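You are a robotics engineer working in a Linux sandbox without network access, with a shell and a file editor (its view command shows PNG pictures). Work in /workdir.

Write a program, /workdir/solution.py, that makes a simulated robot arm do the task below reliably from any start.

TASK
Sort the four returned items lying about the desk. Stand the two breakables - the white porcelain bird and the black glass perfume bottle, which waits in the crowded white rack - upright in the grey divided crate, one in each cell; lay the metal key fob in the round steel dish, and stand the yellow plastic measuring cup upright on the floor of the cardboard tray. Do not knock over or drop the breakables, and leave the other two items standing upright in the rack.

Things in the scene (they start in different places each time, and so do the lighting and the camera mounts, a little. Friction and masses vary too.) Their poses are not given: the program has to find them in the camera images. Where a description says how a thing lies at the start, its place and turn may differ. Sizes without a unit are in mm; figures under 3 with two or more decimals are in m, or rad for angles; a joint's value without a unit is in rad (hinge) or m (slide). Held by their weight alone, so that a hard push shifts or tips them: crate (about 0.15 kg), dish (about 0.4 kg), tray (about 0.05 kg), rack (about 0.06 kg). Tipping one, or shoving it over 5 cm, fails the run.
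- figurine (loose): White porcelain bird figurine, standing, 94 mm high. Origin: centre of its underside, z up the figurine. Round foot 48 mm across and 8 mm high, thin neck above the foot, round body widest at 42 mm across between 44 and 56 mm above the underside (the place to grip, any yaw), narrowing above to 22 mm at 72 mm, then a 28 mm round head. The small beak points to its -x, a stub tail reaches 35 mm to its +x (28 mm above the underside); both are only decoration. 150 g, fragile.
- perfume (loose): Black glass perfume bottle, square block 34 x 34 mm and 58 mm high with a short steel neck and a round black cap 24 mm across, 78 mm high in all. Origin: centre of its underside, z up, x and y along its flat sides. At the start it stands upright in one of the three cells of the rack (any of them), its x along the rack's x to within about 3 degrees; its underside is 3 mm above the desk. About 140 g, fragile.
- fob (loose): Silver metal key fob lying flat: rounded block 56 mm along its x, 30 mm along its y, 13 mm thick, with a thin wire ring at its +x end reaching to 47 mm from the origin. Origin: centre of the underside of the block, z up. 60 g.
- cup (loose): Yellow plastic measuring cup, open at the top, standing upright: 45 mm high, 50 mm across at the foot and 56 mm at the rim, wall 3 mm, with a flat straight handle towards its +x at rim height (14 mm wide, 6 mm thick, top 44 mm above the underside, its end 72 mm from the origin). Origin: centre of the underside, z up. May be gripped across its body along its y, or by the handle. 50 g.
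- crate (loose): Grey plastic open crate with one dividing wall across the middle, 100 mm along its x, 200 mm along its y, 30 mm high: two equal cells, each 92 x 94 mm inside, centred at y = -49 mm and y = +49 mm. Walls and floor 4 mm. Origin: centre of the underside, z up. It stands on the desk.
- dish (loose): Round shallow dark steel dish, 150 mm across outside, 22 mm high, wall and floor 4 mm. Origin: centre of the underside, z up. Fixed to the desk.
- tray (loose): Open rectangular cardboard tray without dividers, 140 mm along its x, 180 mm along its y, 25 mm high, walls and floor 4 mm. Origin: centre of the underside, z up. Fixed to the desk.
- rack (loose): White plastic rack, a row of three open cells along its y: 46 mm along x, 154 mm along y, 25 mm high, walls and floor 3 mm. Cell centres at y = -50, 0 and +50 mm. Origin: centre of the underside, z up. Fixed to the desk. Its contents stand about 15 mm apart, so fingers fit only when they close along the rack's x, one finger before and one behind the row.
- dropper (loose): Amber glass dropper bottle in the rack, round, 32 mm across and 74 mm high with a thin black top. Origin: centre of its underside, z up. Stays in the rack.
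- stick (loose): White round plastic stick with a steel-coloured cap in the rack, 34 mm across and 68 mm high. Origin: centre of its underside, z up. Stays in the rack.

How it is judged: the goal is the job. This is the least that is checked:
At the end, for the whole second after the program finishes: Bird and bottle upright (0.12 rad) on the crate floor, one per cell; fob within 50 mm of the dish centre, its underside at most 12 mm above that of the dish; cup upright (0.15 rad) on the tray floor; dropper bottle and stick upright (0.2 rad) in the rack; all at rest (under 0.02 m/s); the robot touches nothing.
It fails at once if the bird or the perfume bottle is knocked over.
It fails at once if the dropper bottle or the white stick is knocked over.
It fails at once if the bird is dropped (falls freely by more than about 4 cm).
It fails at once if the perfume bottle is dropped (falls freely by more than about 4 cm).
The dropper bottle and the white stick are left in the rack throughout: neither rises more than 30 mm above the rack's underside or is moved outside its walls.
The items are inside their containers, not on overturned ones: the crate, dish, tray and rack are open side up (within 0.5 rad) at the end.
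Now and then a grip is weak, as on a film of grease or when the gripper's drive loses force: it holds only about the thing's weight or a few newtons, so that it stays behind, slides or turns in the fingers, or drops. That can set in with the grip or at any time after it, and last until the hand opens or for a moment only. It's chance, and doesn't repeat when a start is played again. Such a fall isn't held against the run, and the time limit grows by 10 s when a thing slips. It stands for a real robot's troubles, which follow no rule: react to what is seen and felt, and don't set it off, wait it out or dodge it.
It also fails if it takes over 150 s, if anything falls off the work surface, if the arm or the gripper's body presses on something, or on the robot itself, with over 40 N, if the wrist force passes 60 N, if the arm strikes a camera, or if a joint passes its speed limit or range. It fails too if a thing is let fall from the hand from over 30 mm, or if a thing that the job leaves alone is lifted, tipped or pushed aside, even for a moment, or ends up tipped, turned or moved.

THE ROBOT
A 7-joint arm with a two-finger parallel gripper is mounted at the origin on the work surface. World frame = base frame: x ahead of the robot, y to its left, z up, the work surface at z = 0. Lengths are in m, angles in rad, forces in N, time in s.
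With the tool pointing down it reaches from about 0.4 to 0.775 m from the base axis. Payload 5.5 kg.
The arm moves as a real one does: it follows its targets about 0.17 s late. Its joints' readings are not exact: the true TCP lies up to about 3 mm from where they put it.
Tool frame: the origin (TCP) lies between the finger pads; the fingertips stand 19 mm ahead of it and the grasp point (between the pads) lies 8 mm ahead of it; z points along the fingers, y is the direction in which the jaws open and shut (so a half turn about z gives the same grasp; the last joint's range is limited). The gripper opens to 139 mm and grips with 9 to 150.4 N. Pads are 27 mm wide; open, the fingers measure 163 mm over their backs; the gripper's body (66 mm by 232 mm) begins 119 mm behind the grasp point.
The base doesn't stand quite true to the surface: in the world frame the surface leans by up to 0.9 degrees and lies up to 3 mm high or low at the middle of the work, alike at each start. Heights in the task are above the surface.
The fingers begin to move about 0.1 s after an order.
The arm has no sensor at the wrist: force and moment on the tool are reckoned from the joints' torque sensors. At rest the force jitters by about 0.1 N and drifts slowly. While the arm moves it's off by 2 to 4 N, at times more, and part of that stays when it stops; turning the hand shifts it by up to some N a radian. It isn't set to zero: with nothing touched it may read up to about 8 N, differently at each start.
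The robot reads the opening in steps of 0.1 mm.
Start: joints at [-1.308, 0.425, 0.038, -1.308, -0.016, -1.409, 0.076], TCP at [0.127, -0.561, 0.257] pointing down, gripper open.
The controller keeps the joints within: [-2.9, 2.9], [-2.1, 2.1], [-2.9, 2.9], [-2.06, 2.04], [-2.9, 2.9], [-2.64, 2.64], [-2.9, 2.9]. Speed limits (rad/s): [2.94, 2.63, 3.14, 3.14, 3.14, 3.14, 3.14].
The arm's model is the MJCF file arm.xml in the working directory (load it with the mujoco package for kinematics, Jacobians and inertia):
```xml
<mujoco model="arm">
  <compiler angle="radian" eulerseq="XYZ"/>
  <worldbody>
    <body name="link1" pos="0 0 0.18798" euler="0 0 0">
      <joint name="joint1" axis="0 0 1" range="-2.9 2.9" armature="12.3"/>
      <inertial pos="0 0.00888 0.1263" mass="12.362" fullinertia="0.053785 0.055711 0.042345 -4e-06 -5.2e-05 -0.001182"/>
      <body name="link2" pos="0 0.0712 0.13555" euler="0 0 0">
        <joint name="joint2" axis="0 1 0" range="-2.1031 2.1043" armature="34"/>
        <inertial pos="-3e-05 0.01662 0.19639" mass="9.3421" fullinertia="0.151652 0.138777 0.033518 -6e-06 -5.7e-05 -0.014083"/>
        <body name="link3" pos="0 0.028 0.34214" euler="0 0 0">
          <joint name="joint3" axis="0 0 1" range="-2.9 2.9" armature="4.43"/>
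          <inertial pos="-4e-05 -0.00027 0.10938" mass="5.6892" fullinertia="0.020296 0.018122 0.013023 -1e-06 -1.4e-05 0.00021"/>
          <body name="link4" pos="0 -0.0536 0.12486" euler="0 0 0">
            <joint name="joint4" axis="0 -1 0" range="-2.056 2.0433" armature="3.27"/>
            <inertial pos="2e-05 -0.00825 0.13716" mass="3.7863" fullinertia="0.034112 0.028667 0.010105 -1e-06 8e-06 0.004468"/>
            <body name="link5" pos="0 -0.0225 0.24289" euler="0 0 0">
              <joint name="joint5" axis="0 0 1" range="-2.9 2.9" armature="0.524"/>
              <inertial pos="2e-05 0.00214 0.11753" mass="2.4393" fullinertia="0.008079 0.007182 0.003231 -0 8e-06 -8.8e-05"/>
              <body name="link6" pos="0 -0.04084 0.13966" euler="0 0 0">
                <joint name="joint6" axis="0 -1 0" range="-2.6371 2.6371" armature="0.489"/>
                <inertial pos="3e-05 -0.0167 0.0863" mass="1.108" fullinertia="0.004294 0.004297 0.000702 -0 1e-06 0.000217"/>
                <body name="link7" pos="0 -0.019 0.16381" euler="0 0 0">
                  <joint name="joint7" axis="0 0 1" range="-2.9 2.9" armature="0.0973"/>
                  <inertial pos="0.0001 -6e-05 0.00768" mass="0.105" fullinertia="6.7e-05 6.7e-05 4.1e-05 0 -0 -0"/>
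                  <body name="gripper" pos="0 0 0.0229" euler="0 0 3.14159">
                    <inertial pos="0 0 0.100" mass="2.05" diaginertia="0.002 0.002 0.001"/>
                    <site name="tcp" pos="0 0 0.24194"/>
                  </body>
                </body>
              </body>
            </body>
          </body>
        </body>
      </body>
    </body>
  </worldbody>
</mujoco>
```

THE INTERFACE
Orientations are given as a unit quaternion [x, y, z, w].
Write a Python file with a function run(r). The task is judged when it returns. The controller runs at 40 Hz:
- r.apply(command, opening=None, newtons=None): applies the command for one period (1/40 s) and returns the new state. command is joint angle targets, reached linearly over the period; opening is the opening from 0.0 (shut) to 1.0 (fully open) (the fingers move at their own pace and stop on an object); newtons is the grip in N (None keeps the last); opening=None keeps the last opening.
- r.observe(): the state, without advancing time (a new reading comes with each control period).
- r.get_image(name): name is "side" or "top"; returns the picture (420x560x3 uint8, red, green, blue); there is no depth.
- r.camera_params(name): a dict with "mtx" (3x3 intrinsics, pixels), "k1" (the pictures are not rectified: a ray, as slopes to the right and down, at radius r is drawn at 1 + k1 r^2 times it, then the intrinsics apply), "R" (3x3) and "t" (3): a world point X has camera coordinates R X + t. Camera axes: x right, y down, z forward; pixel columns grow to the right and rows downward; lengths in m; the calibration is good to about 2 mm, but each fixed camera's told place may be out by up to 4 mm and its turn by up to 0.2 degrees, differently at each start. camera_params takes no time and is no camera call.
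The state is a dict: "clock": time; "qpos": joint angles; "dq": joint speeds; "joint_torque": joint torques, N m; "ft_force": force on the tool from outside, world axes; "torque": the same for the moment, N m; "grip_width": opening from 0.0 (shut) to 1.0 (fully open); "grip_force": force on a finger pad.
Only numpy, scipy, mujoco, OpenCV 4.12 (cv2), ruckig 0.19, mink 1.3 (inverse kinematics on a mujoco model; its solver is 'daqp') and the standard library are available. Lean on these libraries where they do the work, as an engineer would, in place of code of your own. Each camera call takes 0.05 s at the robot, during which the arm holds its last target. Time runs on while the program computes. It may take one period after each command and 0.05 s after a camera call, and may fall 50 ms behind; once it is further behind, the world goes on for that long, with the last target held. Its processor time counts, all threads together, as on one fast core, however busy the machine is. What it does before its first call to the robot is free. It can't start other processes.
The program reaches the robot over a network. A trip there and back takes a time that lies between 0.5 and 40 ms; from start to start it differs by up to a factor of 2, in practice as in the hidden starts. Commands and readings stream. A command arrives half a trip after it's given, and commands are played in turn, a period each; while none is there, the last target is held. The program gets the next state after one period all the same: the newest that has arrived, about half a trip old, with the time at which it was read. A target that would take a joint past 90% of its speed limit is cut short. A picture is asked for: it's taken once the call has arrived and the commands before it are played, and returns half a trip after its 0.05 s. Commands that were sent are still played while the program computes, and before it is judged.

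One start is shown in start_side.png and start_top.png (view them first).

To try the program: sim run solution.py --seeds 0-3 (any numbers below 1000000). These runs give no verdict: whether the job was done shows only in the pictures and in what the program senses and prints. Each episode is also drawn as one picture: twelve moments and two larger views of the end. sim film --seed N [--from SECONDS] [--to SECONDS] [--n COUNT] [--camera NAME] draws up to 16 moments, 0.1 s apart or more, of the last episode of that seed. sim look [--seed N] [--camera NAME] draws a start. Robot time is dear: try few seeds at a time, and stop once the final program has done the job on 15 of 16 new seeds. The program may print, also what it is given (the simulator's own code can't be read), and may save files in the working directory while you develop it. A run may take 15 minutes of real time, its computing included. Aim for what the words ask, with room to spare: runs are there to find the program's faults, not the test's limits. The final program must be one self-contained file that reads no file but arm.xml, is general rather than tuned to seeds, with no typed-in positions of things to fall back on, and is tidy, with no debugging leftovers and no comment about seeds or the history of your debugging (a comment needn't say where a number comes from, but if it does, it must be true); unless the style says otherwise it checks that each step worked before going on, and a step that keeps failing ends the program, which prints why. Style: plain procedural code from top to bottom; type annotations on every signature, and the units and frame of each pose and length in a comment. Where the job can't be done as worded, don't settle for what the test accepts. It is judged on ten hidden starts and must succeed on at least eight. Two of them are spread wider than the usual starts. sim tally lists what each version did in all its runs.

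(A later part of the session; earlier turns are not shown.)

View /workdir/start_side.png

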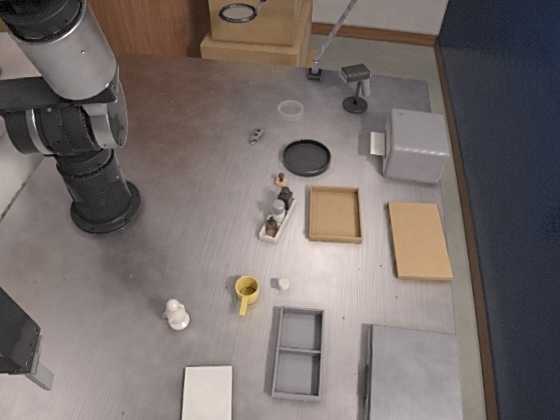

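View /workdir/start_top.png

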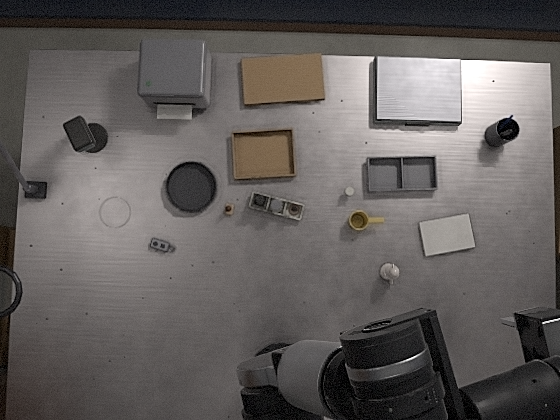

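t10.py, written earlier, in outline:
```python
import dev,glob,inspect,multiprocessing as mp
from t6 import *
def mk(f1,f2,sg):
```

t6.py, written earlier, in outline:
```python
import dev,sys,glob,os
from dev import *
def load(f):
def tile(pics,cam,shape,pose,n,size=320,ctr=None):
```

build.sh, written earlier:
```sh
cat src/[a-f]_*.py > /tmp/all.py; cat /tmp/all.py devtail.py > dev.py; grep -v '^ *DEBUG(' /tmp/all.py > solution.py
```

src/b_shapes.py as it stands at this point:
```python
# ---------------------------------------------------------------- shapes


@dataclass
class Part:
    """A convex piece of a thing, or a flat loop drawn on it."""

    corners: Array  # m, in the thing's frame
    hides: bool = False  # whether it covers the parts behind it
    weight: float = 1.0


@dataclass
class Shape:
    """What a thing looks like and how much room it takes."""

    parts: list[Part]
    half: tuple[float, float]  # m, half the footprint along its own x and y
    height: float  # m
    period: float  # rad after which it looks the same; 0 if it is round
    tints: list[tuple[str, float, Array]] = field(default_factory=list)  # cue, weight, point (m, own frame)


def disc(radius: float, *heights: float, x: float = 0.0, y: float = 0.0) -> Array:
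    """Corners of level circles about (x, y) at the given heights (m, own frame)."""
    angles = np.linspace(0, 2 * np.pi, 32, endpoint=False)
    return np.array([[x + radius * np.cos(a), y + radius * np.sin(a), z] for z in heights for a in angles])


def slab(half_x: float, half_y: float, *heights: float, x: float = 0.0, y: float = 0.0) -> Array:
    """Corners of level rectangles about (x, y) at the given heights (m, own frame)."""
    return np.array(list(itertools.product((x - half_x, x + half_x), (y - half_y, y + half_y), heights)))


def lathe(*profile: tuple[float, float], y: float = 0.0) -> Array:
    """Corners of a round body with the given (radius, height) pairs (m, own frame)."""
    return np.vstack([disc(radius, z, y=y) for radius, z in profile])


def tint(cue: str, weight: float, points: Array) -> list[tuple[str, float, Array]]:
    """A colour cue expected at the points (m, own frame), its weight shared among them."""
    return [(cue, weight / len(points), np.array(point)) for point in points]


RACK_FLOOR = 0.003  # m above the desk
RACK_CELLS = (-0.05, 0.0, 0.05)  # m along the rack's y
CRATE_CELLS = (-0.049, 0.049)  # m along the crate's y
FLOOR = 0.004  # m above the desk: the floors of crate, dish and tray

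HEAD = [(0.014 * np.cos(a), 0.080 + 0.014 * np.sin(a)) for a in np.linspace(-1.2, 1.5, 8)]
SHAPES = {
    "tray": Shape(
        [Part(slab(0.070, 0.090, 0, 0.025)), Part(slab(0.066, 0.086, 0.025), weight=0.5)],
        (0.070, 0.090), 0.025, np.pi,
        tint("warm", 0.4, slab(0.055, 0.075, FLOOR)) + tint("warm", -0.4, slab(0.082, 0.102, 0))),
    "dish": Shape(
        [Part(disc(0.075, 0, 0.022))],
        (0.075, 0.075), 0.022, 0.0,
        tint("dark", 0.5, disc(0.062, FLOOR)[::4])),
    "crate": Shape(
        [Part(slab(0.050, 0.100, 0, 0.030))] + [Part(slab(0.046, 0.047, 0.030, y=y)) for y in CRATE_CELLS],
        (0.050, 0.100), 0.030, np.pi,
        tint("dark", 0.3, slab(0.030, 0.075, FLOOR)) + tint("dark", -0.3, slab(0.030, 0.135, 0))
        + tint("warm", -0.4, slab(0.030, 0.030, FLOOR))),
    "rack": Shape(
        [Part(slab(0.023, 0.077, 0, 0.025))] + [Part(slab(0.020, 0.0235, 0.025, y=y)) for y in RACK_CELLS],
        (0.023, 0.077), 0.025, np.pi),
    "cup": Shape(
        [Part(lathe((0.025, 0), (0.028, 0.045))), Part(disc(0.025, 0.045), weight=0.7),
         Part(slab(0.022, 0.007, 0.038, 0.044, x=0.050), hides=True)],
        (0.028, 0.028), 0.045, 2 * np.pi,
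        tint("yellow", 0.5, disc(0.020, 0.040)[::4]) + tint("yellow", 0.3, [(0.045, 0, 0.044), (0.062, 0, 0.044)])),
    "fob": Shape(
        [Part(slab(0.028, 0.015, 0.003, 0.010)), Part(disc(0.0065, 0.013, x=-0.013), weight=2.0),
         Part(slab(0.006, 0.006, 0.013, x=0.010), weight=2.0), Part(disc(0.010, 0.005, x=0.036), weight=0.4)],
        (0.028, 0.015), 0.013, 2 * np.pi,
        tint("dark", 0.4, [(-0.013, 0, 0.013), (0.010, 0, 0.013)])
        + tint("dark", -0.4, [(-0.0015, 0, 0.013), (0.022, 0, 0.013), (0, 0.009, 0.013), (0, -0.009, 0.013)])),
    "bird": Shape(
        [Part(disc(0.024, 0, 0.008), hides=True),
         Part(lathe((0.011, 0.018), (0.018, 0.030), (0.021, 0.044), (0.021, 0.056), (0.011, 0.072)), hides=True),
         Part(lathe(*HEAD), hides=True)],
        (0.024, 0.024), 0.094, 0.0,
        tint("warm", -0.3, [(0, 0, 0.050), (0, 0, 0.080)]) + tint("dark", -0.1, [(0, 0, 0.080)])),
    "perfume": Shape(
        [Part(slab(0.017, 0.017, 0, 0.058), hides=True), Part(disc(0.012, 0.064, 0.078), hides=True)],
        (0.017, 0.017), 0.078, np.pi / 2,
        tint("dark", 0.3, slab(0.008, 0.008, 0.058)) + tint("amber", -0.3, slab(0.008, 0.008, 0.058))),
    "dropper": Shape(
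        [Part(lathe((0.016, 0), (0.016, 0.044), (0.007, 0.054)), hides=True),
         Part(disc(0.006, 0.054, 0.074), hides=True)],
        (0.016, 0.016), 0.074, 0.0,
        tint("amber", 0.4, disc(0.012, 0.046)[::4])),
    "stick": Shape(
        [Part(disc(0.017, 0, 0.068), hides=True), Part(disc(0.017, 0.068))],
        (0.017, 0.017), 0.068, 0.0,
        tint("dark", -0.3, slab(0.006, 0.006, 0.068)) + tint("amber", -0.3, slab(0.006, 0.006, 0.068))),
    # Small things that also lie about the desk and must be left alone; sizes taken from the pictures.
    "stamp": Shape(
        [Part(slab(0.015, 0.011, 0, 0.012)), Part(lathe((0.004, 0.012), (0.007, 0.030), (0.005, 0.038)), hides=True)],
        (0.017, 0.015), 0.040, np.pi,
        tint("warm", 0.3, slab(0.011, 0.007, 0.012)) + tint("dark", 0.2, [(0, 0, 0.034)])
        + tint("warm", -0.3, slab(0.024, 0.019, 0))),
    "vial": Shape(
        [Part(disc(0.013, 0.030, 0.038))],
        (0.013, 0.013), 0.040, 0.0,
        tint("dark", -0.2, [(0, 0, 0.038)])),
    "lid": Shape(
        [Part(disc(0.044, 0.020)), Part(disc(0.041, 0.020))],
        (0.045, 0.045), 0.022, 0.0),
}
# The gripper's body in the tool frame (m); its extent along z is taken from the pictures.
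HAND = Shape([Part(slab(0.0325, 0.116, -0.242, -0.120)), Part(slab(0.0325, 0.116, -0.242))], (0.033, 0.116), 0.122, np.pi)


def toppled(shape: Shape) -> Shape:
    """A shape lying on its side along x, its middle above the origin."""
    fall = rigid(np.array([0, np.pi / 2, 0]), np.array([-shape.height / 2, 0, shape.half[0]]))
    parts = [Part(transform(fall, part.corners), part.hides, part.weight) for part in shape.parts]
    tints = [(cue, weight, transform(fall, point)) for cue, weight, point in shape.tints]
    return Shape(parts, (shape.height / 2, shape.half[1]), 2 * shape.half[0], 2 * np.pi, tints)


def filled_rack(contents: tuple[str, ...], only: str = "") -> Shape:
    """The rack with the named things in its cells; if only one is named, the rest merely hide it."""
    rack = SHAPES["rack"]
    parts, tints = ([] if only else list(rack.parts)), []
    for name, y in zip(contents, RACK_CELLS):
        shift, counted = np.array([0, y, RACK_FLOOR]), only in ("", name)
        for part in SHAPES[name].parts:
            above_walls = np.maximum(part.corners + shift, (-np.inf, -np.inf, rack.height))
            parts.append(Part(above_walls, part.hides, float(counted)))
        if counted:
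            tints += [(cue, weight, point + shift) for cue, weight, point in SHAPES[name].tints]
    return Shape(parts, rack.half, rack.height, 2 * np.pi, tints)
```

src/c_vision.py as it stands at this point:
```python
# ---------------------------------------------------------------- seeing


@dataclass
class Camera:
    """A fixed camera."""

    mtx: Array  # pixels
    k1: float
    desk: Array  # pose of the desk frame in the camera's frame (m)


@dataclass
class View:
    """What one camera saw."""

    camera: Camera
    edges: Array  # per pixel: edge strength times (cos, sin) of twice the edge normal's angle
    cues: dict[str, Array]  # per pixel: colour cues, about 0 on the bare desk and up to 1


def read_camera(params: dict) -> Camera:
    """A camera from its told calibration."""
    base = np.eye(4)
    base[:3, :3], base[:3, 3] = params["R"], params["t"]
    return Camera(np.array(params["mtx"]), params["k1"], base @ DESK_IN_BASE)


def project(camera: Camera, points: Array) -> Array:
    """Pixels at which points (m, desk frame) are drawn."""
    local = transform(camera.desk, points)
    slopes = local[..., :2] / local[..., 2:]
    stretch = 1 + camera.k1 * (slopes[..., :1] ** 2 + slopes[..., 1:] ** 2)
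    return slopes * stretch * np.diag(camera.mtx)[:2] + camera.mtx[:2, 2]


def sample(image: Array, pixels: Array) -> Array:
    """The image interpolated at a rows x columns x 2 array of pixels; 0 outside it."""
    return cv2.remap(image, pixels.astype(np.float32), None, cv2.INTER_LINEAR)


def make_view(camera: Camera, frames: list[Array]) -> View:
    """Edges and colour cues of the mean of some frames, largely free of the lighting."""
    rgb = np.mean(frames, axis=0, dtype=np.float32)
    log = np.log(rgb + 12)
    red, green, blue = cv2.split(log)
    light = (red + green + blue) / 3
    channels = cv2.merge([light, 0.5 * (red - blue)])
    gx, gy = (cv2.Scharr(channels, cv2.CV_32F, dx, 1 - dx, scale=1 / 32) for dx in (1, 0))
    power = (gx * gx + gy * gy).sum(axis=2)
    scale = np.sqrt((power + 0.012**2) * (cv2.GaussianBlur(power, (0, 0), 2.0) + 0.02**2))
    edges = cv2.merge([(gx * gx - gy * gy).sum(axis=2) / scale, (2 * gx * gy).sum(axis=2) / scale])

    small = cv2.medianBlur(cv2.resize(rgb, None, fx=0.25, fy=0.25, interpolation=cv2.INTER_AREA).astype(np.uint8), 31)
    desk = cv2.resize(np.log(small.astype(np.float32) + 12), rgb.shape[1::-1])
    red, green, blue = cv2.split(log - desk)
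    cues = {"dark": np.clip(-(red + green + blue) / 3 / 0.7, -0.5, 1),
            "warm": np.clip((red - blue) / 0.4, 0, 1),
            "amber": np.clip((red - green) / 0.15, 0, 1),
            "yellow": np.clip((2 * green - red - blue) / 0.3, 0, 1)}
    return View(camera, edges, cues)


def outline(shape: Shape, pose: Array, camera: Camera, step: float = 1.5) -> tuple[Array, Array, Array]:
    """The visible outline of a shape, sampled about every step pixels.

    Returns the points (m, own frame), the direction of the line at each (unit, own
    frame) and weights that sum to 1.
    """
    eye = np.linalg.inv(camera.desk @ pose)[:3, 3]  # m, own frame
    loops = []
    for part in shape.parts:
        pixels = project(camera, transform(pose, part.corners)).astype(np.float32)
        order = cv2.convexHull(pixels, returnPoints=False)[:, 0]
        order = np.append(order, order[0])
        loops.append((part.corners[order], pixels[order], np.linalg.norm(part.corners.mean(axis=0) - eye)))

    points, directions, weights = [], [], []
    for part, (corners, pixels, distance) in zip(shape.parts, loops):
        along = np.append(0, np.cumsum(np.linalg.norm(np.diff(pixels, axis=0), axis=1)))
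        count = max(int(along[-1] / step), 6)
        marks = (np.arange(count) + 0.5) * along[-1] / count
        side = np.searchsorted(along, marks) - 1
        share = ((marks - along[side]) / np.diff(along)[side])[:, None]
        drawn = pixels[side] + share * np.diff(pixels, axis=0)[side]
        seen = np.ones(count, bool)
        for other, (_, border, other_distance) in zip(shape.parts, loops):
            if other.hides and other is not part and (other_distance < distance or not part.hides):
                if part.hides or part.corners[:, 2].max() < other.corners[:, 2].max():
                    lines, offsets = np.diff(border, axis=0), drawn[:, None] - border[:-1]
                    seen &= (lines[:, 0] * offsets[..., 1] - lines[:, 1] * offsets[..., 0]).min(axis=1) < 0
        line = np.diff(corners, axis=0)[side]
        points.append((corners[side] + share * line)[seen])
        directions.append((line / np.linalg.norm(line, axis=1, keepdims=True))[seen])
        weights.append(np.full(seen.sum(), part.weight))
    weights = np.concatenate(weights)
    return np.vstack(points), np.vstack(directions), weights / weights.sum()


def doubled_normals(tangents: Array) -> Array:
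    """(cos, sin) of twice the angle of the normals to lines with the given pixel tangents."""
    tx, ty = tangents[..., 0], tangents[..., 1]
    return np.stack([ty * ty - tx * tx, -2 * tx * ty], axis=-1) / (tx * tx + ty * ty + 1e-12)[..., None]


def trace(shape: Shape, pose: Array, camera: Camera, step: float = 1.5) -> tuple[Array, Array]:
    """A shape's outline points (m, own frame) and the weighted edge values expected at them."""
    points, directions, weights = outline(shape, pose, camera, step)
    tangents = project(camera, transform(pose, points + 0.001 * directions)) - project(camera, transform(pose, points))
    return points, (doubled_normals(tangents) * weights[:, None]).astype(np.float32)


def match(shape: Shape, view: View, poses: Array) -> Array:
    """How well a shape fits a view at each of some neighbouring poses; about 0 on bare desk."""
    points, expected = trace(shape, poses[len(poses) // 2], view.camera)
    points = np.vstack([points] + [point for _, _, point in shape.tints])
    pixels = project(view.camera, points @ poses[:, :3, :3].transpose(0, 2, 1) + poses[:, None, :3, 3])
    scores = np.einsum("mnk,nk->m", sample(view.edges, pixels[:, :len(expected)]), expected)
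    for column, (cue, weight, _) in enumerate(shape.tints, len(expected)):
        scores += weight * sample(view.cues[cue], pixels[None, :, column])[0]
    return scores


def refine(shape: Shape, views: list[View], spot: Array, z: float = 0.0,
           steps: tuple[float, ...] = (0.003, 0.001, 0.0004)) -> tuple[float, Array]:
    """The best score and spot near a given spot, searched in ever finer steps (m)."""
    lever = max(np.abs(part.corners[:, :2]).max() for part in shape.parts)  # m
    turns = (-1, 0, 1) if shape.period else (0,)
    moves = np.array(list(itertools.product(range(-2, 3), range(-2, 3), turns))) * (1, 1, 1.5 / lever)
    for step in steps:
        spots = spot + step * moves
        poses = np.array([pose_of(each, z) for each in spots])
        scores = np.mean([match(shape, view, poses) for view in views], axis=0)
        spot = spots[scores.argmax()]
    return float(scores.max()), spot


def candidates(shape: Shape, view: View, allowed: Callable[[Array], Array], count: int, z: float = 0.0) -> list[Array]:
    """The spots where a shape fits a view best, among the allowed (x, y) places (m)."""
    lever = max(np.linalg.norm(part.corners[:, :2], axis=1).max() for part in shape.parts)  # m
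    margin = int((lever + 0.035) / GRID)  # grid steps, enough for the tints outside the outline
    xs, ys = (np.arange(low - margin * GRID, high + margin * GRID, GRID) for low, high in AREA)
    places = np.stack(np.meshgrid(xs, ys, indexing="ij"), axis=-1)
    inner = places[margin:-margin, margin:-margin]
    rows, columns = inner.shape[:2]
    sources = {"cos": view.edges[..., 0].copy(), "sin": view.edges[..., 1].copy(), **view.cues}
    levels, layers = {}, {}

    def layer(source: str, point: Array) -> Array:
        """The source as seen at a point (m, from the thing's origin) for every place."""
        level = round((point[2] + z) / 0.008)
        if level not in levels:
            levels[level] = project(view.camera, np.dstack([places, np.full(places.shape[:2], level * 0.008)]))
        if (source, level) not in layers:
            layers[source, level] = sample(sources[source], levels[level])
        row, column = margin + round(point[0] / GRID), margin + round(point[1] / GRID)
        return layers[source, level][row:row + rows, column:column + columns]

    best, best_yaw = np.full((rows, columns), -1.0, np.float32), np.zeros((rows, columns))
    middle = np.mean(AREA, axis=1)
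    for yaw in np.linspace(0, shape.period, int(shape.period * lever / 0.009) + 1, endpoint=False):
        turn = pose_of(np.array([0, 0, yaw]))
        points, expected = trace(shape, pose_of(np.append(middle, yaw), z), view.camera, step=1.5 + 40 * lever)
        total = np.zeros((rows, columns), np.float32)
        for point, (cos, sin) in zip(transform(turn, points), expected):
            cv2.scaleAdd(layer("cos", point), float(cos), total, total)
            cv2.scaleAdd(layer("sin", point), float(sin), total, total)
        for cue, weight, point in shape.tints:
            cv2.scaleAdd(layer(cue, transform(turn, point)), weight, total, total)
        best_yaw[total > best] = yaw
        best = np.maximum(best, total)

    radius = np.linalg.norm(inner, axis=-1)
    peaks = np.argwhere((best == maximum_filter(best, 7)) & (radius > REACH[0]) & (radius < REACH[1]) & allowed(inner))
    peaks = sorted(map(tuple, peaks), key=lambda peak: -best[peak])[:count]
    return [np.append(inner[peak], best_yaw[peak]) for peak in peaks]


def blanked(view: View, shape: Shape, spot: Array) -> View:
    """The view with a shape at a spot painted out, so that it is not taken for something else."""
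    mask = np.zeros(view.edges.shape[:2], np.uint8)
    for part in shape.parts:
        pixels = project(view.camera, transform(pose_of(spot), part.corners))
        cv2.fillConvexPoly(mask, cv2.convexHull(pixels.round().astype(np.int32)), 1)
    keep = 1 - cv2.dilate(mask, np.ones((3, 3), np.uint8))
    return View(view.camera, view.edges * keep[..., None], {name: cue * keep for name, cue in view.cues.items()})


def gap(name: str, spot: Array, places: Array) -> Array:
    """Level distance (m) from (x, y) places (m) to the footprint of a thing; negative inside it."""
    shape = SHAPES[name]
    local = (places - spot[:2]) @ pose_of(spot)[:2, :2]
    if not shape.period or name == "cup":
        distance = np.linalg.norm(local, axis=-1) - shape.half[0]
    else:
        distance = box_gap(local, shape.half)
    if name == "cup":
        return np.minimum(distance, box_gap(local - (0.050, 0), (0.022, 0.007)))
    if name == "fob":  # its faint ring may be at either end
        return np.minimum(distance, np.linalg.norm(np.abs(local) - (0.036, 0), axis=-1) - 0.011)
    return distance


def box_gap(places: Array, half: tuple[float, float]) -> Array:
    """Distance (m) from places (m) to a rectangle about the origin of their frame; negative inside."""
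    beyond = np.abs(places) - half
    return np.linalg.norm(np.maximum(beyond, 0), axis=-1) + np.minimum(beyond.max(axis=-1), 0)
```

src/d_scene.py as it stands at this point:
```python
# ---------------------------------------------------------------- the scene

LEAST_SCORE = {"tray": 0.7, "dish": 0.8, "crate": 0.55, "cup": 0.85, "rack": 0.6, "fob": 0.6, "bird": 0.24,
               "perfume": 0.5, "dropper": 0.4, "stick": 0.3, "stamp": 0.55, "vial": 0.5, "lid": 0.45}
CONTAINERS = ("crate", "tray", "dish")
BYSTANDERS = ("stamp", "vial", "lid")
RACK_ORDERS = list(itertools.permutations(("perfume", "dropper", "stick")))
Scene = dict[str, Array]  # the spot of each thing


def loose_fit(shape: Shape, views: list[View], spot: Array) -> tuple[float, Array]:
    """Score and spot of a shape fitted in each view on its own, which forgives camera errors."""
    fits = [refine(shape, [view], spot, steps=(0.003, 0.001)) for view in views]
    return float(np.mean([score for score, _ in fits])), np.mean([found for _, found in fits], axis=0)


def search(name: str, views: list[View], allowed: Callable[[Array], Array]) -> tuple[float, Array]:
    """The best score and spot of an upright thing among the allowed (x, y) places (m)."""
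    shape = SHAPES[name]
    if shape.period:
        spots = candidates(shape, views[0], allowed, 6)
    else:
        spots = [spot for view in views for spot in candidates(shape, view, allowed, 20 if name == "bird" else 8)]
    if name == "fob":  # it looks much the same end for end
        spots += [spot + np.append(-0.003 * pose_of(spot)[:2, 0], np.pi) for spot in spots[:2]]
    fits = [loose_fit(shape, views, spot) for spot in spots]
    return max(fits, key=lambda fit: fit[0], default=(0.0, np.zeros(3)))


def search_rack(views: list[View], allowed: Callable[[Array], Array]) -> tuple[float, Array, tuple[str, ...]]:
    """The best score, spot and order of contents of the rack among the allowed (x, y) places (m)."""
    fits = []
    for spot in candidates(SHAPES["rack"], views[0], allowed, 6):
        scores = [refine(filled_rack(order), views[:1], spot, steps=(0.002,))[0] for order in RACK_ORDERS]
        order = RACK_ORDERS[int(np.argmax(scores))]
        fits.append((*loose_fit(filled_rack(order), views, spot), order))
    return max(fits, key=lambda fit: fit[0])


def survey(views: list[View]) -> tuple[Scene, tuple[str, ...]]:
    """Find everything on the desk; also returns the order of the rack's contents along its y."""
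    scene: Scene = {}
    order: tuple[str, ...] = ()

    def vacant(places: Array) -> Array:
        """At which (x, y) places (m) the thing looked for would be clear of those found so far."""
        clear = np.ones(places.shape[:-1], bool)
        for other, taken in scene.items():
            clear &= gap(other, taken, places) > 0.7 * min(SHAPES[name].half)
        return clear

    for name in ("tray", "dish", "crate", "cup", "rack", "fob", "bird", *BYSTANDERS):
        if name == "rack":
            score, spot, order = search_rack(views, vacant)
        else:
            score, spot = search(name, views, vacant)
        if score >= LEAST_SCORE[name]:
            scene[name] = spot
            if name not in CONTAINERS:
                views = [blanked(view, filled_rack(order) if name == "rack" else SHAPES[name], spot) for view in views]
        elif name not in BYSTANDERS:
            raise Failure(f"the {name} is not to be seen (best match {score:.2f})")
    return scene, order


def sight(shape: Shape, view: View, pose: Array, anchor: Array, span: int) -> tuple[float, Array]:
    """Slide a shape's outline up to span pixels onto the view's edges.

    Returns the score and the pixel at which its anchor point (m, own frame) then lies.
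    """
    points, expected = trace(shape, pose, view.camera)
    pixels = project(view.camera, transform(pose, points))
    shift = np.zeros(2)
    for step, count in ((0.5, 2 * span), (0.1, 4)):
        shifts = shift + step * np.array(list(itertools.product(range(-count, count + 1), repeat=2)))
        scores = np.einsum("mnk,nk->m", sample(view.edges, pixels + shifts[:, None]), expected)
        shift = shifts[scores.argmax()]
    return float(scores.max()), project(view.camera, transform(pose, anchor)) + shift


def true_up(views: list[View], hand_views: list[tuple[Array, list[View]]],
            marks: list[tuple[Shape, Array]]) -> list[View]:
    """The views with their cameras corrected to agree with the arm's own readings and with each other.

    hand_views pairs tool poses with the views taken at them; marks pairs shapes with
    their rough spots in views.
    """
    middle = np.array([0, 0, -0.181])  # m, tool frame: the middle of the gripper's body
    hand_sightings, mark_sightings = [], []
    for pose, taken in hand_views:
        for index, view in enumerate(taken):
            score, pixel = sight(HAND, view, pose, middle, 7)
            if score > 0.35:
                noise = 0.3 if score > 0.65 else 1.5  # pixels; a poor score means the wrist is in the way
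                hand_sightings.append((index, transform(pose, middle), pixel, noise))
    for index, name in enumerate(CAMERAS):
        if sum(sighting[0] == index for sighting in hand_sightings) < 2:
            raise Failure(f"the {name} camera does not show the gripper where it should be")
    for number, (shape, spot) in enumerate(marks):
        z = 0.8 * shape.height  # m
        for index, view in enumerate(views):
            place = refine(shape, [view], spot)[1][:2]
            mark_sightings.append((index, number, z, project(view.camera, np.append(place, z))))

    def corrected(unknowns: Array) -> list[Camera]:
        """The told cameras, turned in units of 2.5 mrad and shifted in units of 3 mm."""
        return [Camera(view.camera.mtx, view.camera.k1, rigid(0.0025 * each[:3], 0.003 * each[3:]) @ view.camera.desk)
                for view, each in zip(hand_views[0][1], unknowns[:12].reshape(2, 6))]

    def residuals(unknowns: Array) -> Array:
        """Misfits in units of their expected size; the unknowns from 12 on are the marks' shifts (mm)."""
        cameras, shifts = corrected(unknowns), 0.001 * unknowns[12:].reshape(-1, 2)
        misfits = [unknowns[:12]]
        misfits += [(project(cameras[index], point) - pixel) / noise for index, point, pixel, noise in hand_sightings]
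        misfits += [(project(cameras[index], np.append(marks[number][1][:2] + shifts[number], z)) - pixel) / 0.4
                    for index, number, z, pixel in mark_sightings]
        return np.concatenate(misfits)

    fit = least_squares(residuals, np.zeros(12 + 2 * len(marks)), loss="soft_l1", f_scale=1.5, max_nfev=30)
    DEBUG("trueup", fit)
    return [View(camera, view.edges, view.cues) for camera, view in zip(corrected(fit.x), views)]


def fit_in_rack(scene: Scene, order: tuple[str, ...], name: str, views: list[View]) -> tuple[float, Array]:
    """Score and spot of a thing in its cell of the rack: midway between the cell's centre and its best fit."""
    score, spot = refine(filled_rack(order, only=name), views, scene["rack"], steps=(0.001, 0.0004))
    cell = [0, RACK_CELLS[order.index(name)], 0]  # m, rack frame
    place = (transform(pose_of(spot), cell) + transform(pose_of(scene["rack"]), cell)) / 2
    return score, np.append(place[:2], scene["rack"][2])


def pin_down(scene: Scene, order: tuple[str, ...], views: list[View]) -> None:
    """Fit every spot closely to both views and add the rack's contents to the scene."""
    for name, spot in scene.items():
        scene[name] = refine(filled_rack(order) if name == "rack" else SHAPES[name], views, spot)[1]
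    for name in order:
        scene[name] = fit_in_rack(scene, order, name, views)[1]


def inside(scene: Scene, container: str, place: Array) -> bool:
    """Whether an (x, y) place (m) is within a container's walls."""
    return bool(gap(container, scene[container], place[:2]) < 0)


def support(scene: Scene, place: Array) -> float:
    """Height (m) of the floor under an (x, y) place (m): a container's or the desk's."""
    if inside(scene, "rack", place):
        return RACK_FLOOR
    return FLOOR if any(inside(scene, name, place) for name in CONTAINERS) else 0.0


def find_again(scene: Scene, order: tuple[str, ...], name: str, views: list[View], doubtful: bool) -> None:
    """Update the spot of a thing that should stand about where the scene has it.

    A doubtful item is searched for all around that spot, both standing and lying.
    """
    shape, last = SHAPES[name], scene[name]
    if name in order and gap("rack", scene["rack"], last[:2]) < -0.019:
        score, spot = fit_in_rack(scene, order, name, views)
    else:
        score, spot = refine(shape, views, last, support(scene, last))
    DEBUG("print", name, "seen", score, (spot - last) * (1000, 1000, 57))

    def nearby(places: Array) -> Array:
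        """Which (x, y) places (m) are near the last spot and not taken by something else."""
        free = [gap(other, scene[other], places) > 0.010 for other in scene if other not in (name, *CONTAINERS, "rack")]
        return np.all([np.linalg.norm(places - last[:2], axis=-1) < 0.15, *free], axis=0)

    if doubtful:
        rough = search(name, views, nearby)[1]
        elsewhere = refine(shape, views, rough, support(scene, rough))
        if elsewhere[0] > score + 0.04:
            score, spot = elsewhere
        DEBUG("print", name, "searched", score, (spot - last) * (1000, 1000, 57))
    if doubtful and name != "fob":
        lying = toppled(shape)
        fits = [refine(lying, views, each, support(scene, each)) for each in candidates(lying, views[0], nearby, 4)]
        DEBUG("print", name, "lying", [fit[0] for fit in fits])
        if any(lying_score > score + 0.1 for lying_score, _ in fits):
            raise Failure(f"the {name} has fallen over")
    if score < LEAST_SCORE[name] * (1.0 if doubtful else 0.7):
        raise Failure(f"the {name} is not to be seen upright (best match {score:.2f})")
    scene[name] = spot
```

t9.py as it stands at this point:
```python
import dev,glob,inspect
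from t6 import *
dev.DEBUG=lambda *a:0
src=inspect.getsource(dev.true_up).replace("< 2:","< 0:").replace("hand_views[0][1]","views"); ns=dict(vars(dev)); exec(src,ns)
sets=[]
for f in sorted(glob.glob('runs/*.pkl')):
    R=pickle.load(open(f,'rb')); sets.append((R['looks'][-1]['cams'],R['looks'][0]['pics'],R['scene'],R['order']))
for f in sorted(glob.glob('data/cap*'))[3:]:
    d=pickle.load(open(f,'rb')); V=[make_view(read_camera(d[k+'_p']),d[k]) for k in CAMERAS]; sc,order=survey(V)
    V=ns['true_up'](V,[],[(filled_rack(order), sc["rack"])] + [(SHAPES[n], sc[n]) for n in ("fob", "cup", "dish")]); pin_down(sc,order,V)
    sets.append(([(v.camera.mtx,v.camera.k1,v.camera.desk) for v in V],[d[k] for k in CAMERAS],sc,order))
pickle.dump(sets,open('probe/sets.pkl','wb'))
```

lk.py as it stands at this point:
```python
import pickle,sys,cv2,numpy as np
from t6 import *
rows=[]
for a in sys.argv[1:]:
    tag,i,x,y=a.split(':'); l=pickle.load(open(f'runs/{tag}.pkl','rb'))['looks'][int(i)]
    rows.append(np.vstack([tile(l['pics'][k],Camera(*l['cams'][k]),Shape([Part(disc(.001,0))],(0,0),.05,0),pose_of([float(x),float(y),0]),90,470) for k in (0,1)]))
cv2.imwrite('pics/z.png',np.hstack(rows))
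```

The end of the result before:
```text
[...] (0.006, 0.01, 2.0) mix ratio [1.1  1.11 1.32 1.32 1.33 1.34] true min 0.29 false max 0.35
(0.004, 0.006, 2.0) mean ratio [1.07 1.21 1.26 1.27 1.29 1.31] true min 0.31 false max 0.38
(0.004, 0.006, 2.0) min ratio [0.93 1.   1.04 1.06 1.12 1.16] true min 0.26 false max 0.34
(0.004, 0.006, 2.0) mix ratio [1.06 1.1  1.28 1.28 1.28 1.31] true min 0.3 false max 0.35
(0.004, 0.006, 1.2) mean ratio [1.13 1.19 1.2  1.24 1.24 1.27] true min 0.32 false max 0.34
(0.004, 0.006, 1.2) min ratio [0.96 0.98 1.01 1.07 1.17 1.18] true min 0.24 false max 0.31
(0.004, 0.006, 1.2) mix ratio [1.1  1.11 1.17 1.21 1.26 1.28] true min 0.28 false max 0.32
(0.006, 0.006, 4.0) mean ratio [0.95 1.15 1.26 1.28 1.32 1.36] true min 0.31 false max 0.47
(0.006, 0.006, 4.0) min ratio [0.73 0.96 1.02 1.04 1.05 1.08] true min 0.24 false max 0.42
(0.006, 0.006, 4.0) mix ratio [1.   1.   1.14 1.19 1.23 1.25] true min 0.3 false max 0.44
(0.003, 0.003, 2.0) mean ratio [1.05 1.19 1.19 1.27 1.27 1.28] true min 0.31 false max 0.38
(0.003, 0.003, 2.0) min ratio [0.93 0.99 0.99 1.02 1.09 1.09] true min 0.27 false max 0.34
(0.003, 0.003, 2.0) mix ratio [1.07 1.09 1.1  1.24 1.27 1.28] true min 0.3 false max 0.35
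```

```bash
cd /workdir; cat > t11.py <<'E'
from t10 import *
def feats(i):
    o=one((i,(.012,.02,2.))); cams,pics,sc,order=sets[i]; F=[]
    for c,p in zip(cams,pics):
        cam=Camera(*c); light=np.log(np.mean(p,0,dtype=np.float32)+12).mean(2)
        gx,gy=(cv2.Scharr(light,cv2.CV_32F,dx,1-dx,scale=1/32) for dx in(1,0)); B=lambda a,s=2:cv2.GaussianBlur(a,(0,0),s)
        a,b,d=B(gx*gx),B(gx*gy),B(gy*gy); mn=np.sqrt(np.maximum((a+d)/2-np.sqrt(((a-d)/2)**2+b*b),0))
        busy=np.clip(mn/.02,0,1); busy2=np.clip((mn-.006)/.012,0,1)
        gl=np.clip(cv2.dilate(cv2.morphologyEx(light,cv2.MORPH_TOPHAT,np.ones((3,3),np.uint8)) if 0 else B(light,.6)-cv2.medianBlur(light,5),np.ones((5,5),np.uint8))/.12,0,1)
        def S(m,pts): return sample(m,project(cam,np.c_[o[:,4:6],np.zeros(len(o))][:,None]+np.array(pts))).mean(1)
        inner=np.vstack([disc(.016,.008)[::4],disc(.014,.05)[::4],[[0,0,.085]]*3]); outer=disc(.055,.03)[::2]
        F+=[S(busy,inner),S(busy2,inner),S(busy2,outer),S(gl,[[0,0,.088]])]
    return np.c_[o,np.array(F).T]
if __name__=='__main__':
  with mp.Pool(4) as P: O=P.map(feats,range(len(sets)))
  A=np.vstack(O); t=A[:,3]<.005; f=(A[:,3]>.02)&(A[:,0]>.2)
  for k,n in enumerate('tb tb2 tout tgl sb sb2 sout sgl'.split()): print(n,np.percentile(A[t,6+k],[0,10,50,90]).round(2),np.percentile(A[f,6+k],[10,50,90,100]).round(2))
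  for w in [(0,0,0),(.3,0,0),(.3,-.3,0),(0,0,.15),(0,0,.3),(.3,-.3,.15),(.3,-.2,.25),(.5,-.4,.2),(.2,0,.2)]:
    g=lambda o:o[:,0]+w[0]*(o[:,7]+o[:,11])/2+w[1]*(o[:,8]+o[:,12])/2+w[2]*(o[:,9]+o[:,13])/2
    T=np.array([(g(o)[o[:,3]<.012].max(initial=0),g(o)[o[:,3]>.035].max()) for o in O]); print(w,'gap',np.sort(T[:,0]-T[:,1])[:7].round(2),'true min',T[:,0].min().round(2),'false max',T[:,1].max().round(2))
E
OMP_NUM_THREADS=1 python t11.py
```

```text
tb [1. 1. 1. 1.] [0.35 0.61 0.98 1.  ]
tb2 [1. 1. 1. 1.] [0.12 0.5  0.99 1.  ]
tout [0.1  0.22 0.36 0.57] [0.22 0.49 0.75 0.93]
tgl [0.44 0.63 0.91 1.  ] [0.08 0.16 0.4  1.  ]
sb [0.8  0.97 1.   1.  ] [0.2  0.5  0.86 1.  ]
sb2 [0.77 0.98 1.   1.  ] [0.01 0.35 0.84 1.  ]
sout [0.01 0.08 0.48 0.68] [0.07 0.38 0.69 0.96]
sgl [0.19 0.39 0.71 1.  ] [0.04 0.09 0.32 1.  ]
(0, 0, 0) gap [0.03 0.07 0.1  0.12 0.12 0.13 0.13] true min 0.29 false max 0.36
(0.3, 0, 0) gap [0.08 0.11 0.17 0.18 0.18 0.19 0.21] true min 0.59 false max 0.66
(0.3, -0.3, 0) gap [0.05 0.09 0.16 0.19 0.2  0.21 0.21] true min 0.46 false max 0.5
(0, 0, 0.15) gap [0.1  0.11 0.2  0.21 0.23 0.23 0.24] true min 0.41 false max 0.41
(0, 0, 0.3) gap [0.15 0.16 0.24 0.27 0.27 0.28 0.28] true min 0.53 false max 0.45
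(0.3, -0.3, 0.15) gap [0.13 0.16 0.22 0.26 0.28 0.28 0.3 ] true min 0.58 false max 0.53
(0.3, -0.2, 0.25) gap [0.15 0.24 0.27 0.28 0.3  0.3  0.3 ] true min 0.71 false max 0.6
(0.5, -0.4, 0.2) gap [0.15 0.21 0.26 0.29 0.3  0.3  0.31] true min 0.78 false max 0.7
(0.2, 0, 0.2) gap [0.13 0.18 0.26 0.26 0.26 0.26 0.28] true min 0.65 false max 0.62
```

```bash
cd /workdir; python - <<'E'
def sub(f,a,b):
    s=open(f).read(); assert s.count(a)==1,(f,a); open(f,'w').write(s.replace(a,b))
f='src/b_shapes.py'
sub(f,'''+ tint("dark", -0.1, [(0, 0, 0.080)])),''','''+ tint("dark", -0.1, [(0, 0, 0.080)])
        + tint("glint", 0.3, [(0, 0, 0.085)]) + tint("busy", 0.15, lathe((0.016, 0.008), (0.014, 0.050))[::8])),''')
f='src/c_vision.py'
sub(f,'''    small = cv2.medianBlur(''','''    specks = cv2.dilate(cv2.GaussianBlur(light, (0, 0), 0.6) - cv2.medianBlur(light, 5), np.ones((5, 5), np.uint8))
    xx, xy, yy = (cv2.GaussianBlur(a[..., 0] * b[..., 0], (0, 0), 2.0) for a, b in ((gx, gx), (gx, gy), (gy, gy)))
    detail = np.sqrt(np.maximum((xx + yy) / 2 - np.hypot((xx - yy) / 2, xy), 0))  # contrast in the weakest direction
    small = cv2.medianBlur(''')
sub(f,'''/ 0.3, 0, 1)}''','''/ 0.3, 0, 1),
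            "glint": np.clip(specks / 0.12, 0, 1),
            "busy": np.clip((detail - 0.006) / 0.012, 0, 1)}''')
sub(f,'''        scores += weight * sample(view.cues[cue], pixels[None, :, column])[0]
''','''        values = sample(view.cues[cue], pixels[None, :, column])[0]
        # A highlight tells that the thing is there, but lies off centre and must not pull the fit.
        scores += weight * (np.median(values) if cue == "glint" else values)
''')
f='src/d_scene.py'
s=open(f).read(); a=s.index("def loose_fit");b=s.index("def search(")
s=s[:a]+s[b:]
s=s.replace("loose_fit(shape, views, spot)","refine(shape, views, spot, steps=(0.003, 0.001))").replace("loose_fit(filled_rack(order), views, spot)","refine(filled_rack(order), views, spot, steps=(0.003, 0.001))").replace('"bird": 0.24','"bird": 0.5')
s=s.replace("return max(fits, key=lambda fit: fit[0])\n","return max(fits, key=lambda fit: fit[0], default=(0.0, np.zeros(3), RACK_ORDERS[0]))\n")
open(f,'w').write(s)
E
sh build.sh; cat > t12.py <<'E'
import dev,multiprocessing as mp
from t6 import *
dev.DEBUG=lambda *a:0
sets=pickle.load(open('probe/sets.pkl','rb')); _s=dev.search
def one(i):
    out={}
    def S(name,views,allowed):
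        r=_s(name,views,allowed); out[name]=(r[0],_s(name,views,lambda P: allowed(P)&(np.linalg.norm(P-r[1][:2],axis=-1)>.04))[0]); return r
    dev.search=S
    cams,pics,ref,o0=sets[i]; rng=np.random.default_rng(i)
    V=[make_view(Camera(c[0],c[1],c[2]@rigid(np.zeros(3),np.r_[rng.normal(0,.001,2),0])),p) for c,p in zip(cams,pics)]
    sc,order=survey(V); V=[View(Camera(*c),v.edges,v.cues) for c,v in zip(cams,V)]; pin_down(sc,order,V)
    return out,{n:np.linalg.norm(sc[n][:2]-ref[n][:2])*1000 if n in sc else 999 for n in ref}
with mp.Pool(4) as P: O=P.map(one,range(len(sets)))
for n in O[0][0]:
    T=np.array([o[0][n] for o in O]); print(n,'true min',T[:,0].min().round(2),'false max',T[:,1].max().round(2),'gap',np.sort(T[:,0]-T[:,1])[:4].round(2))
for n in O[0][1]: print(n,np.sort([o[1].get(n,0) for o in O])[-4:].round(1))
E
OMP_NUM_THREADS=1 python t12.py; python t7.py | cut -c1-260
```

```text
tray true min 1.06 false max 0.75 gap [0.55 0.57 0.59 0.59]
dish true min 1.44 false max 0.64 gap [0.85 0.88 0.9  0.93]
crate true min 0.88 false max 0.73 gap [0.27 0.29 0.34 0.34]
cup true min 1.33 false max 0.82 gap [0.67 0.68 0.7  0.72]
fob true min 0.89 false max 0.6 gap [0.44 0.44 0.44 0.46]
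bird true min 0.67 false max 0.61 gap [0.2  0.21 0.24 0.26]
stamp true min 0.68 false max 0.8 gap [0.1  0.21 0.23 0.23]
vial true min 0.43 false max 0.54 gap [0.02 0.1  0.14 0.18]
lid true min 0.52 false max 0.49 gap [0.03 0.2  0.24 0.25]
tray [2.8 2.9 3.3 5.6]
dish [0.4 0.4 0.4 0.4]
crate [0.4 0.5 0.5 0.8]
cup [0.8 0.8 1.3 2.3]
rack [0.4 0.4 0.5 0.5]
fob [2.4 2.6 3.1 3.6]
bird [1.  2.8 4.9 5.4]
stamp [1.4 1.4 1.5 3.3]
vial [  0.4   0.5   5.  999. ]
lid [ 0.6  0.8  7.  12.3]
dropper [0.4 0.4 0.4 0.5]
perfume [0.6 0.6 0.7 1.8]
stick [0.6 0.7 0.9 1.2]
0.0 bird seen 0.296 [-8.8  8.4  0. ]
0.0 bird searched 0.773 [-10.2 -31.    0. ]
0.0 bird lying [1.0527 0.7404 0.611  0.4839]
  FAIL the bird has fallen over
0.0 perfume seen 0.1461 [ 7.     -1.      5.0294]
0.0 perfume searched 0.565 [-34.4      2.6     73.6401]
0.0 perfume lying [1.0929 0.6221 0.5675 0.5317]
  FAIL the perfume has fallen over
0.0 bird seen 0.3098 [3.  8.8 0. ]
0.0 bird searched 0.9989 [-3.2 29.4  0. ]
0.0 bird lying [0.4549 0.4531 0.3853 0.3757]
  OK bird 0.98
0.0 cup seen 0.4521 [ 8.    -2.8    5.225]
0.0 cup searched 1.7145 [ 21.     -32.6    347.1843]
0.0 cup lying [1.1638 0.9542 0.8487 1.0119]
  OK cup 0.58
0.0 perfume seen 0.4186 [  6.      -7.     -13.0765]
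0.0 perfume searched 0.732 [-18.4     10.      56.5401]
0.0 perfume lying [0.6934 0.6234 0.753  0.8577]
  FAIL the perfume has fallen over
--- upright controls
00045209 b up 0.76 | b lying 0.71 | cup up 1.63 | cup lying 1.12 | p up 0.87 | p lying 0.70 | b up 1.17 | b lying 0.80 | cup up 1.73 | cup lying 1.25 | p up 0.85 | p lying 0.70
00131355 b up 0.96 | b lying 0.69 | cup up 1.46 | cup lying 1.17 | p up 1.00 | p lying 0.70 | b up 0.89 | b lying 0.69 | cup up 1.62 | cup lying 1.17 | p up 0.94 | p lying 0.76
00485831 b up 0.84 | b lying 0.51 | cup up 1.70 | cup lying 1.07 | p up 0.92 | p lying 0.62 | b up 1.00 | b lying 0.75 | cup up 1.72 | cup lying 1.32 | p up 1.02 | p lying 0.85
01132576 b up 0.84 | b lying 0.49 | cup up 1.54 | cup lying 1.24 | p up 1.05 | p lying 0.66 | b up 1.14 | b lying 0.78 | cup up 1.63 | cup lying 1.02 | p up 0.69 | p lying 0.73
01138383 b up 0.84 | b lying 0.51 | cup up 1.59 | cup lying 1.07 | p up 0.88 | p lying 0.76 | b up 1.12 | b lying 0.73 | cup up 1.59 | cup lying 1.02 | p up 0.81 | p lying 0.63
01267938 b up 0.79 | b lying 0.56 | cup up 1.53 | cup lying 1.19 | p up 0.93 | p lying 0.64 | b up 1.02 | b lying 0.71 | cup up 1.67 | cup lying 1.29 | p up 0.96 | p lying 0.71
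01702622 b up 1.09 | b lying 0.57 | cup up 1.73 | cup lying 1.16 | p up 0.77 | p lying 0.74 | b up 1.36 | b lying 0.64 | cup up 1.74 | cup lying 1.16 | p up 0.74 | p lying 0.40
02336803 b up 0.85 | b lying 0.67 | cup up 1.53 | cup lying 1.03 | p up 0.83 | p lying 0.57 | b up 1.08 | b lying 0.68 | cup up 1.56 | cup lying 0.93 | p up 0.68 | p lying 0.69
03129830 b up 0.68 | b lying 0.54 | cup up 1.60 | cup lying 0.94 | p up 0.83 | p lying 0.51 | b up 0.93 | b lying 0.87 | cup up 1.66 | cup lying 1.07 | p up 0.77 | p lying 0.55
03199001 b up 1.02 | b lying 0.54 | cup up 1.59 | cup lying 1.27 | p up 0.77 | p lying 0.66 | b up 1.19 | b lying 0.68 | cup up 1.69 | cup lying 1.12 | p up 0.87 | p lying 0.66
03593742 b up 0.95 | b lying 0.60 | cup up 1.53 | cup lying 1.15 | p up 0.89 | p lying 0.79 | b up 1.15 | b lying 0.74 | cup up 1.53 | cup lying 1.15 | p up 0.90 | p lying 0.81
```

```bash
cd /workdir; sed -i 's/"vial": 0.5,/"vial": 0.4,/' src/d_scene.py; sh build.sh; cat > t13.py <<'E'
import dev
from t6 import *
sets=pickle.load(open('probe/sets.pkl','rb')); sh=SHAPES['bird']; rows=[]; rng=np.random.default_rng(0); E={}
for i,(cams,pics,ref,o0) in enumerate(sets):
    V=[make_view(Camera(*c),p) for c,p in zip(cams,pics)]
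    g=np.array([ref['bird']+[a,b,0] for a in np.arange(-10,11)*.0008 for b in np.arange(-10,11)*.0008]); P=np.array([pose_of(s) for s in g])
    sc=np.mean([match(sh,v,P) for v in V],0); best=g[sc.argmax()]
    for st in [(.003,.001,.0004),(.003,.002,.001,.0004)]:
        E.setdefault(st,[]).append(max(np.linalg.norm(refine(sh,V,best+np.r_[rng.uniform(-.004,.004,2),0],steps=st)[1]-best) for _ in range(6))*1000)
    if E[(.003,.001,.0004)][-1]>2.5 or np.linalg.norm(best-ref['bird'])>.002:
        print(i,((best-ref['bird'])*1000).round(1),[round(v[-1],1) for v in E.values()])
        m=sc.reshape(21,21); m=cv2.resize(((m-m.min())/np.ptp(m)*255).astype(np.uint8),(260,260),interpolation=cv2.INTER_NEAREST)
        rows.append(np.vstack([tile(pics[k],V[k].camera,sh,pose_of(best),44,260) for k in (0,1)]+[cv2.applyColorMap(m,2)]))
for k in E: print(k,np.sort(E[k])[-8:].round(1))
cv2.imwrite('pics/z.png',np.hstack(rows[:7]))
E
python t13.py
```

View /workdir/pics/z.png

```text
5 [-0.8  4.   0. ] [np.float64(6.2), np.float64(6.9)]
18 [ 1.6 -4.   0. ] [np.float64(4.0), np.float64(0.7)]
20 [0. 0. 0.] [np.float64(4.2), np.float64(0.6)]
28 [0. 0. 0.] [np.float64(3.1), np.float64(2.8)]
29 [0. 0. 0.] [np.float64(5.6), np.float64(5.4)]
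(0.003, 0.001, 0.0004) [1.3 1.9 2.3 3.1 4.  4.2 5.6 6.2]
(0.003, 0.002, 0.001, 0.0004) [1.1 1.2 1.3 1.4 2.8 3.2 5.4 6.9]
```

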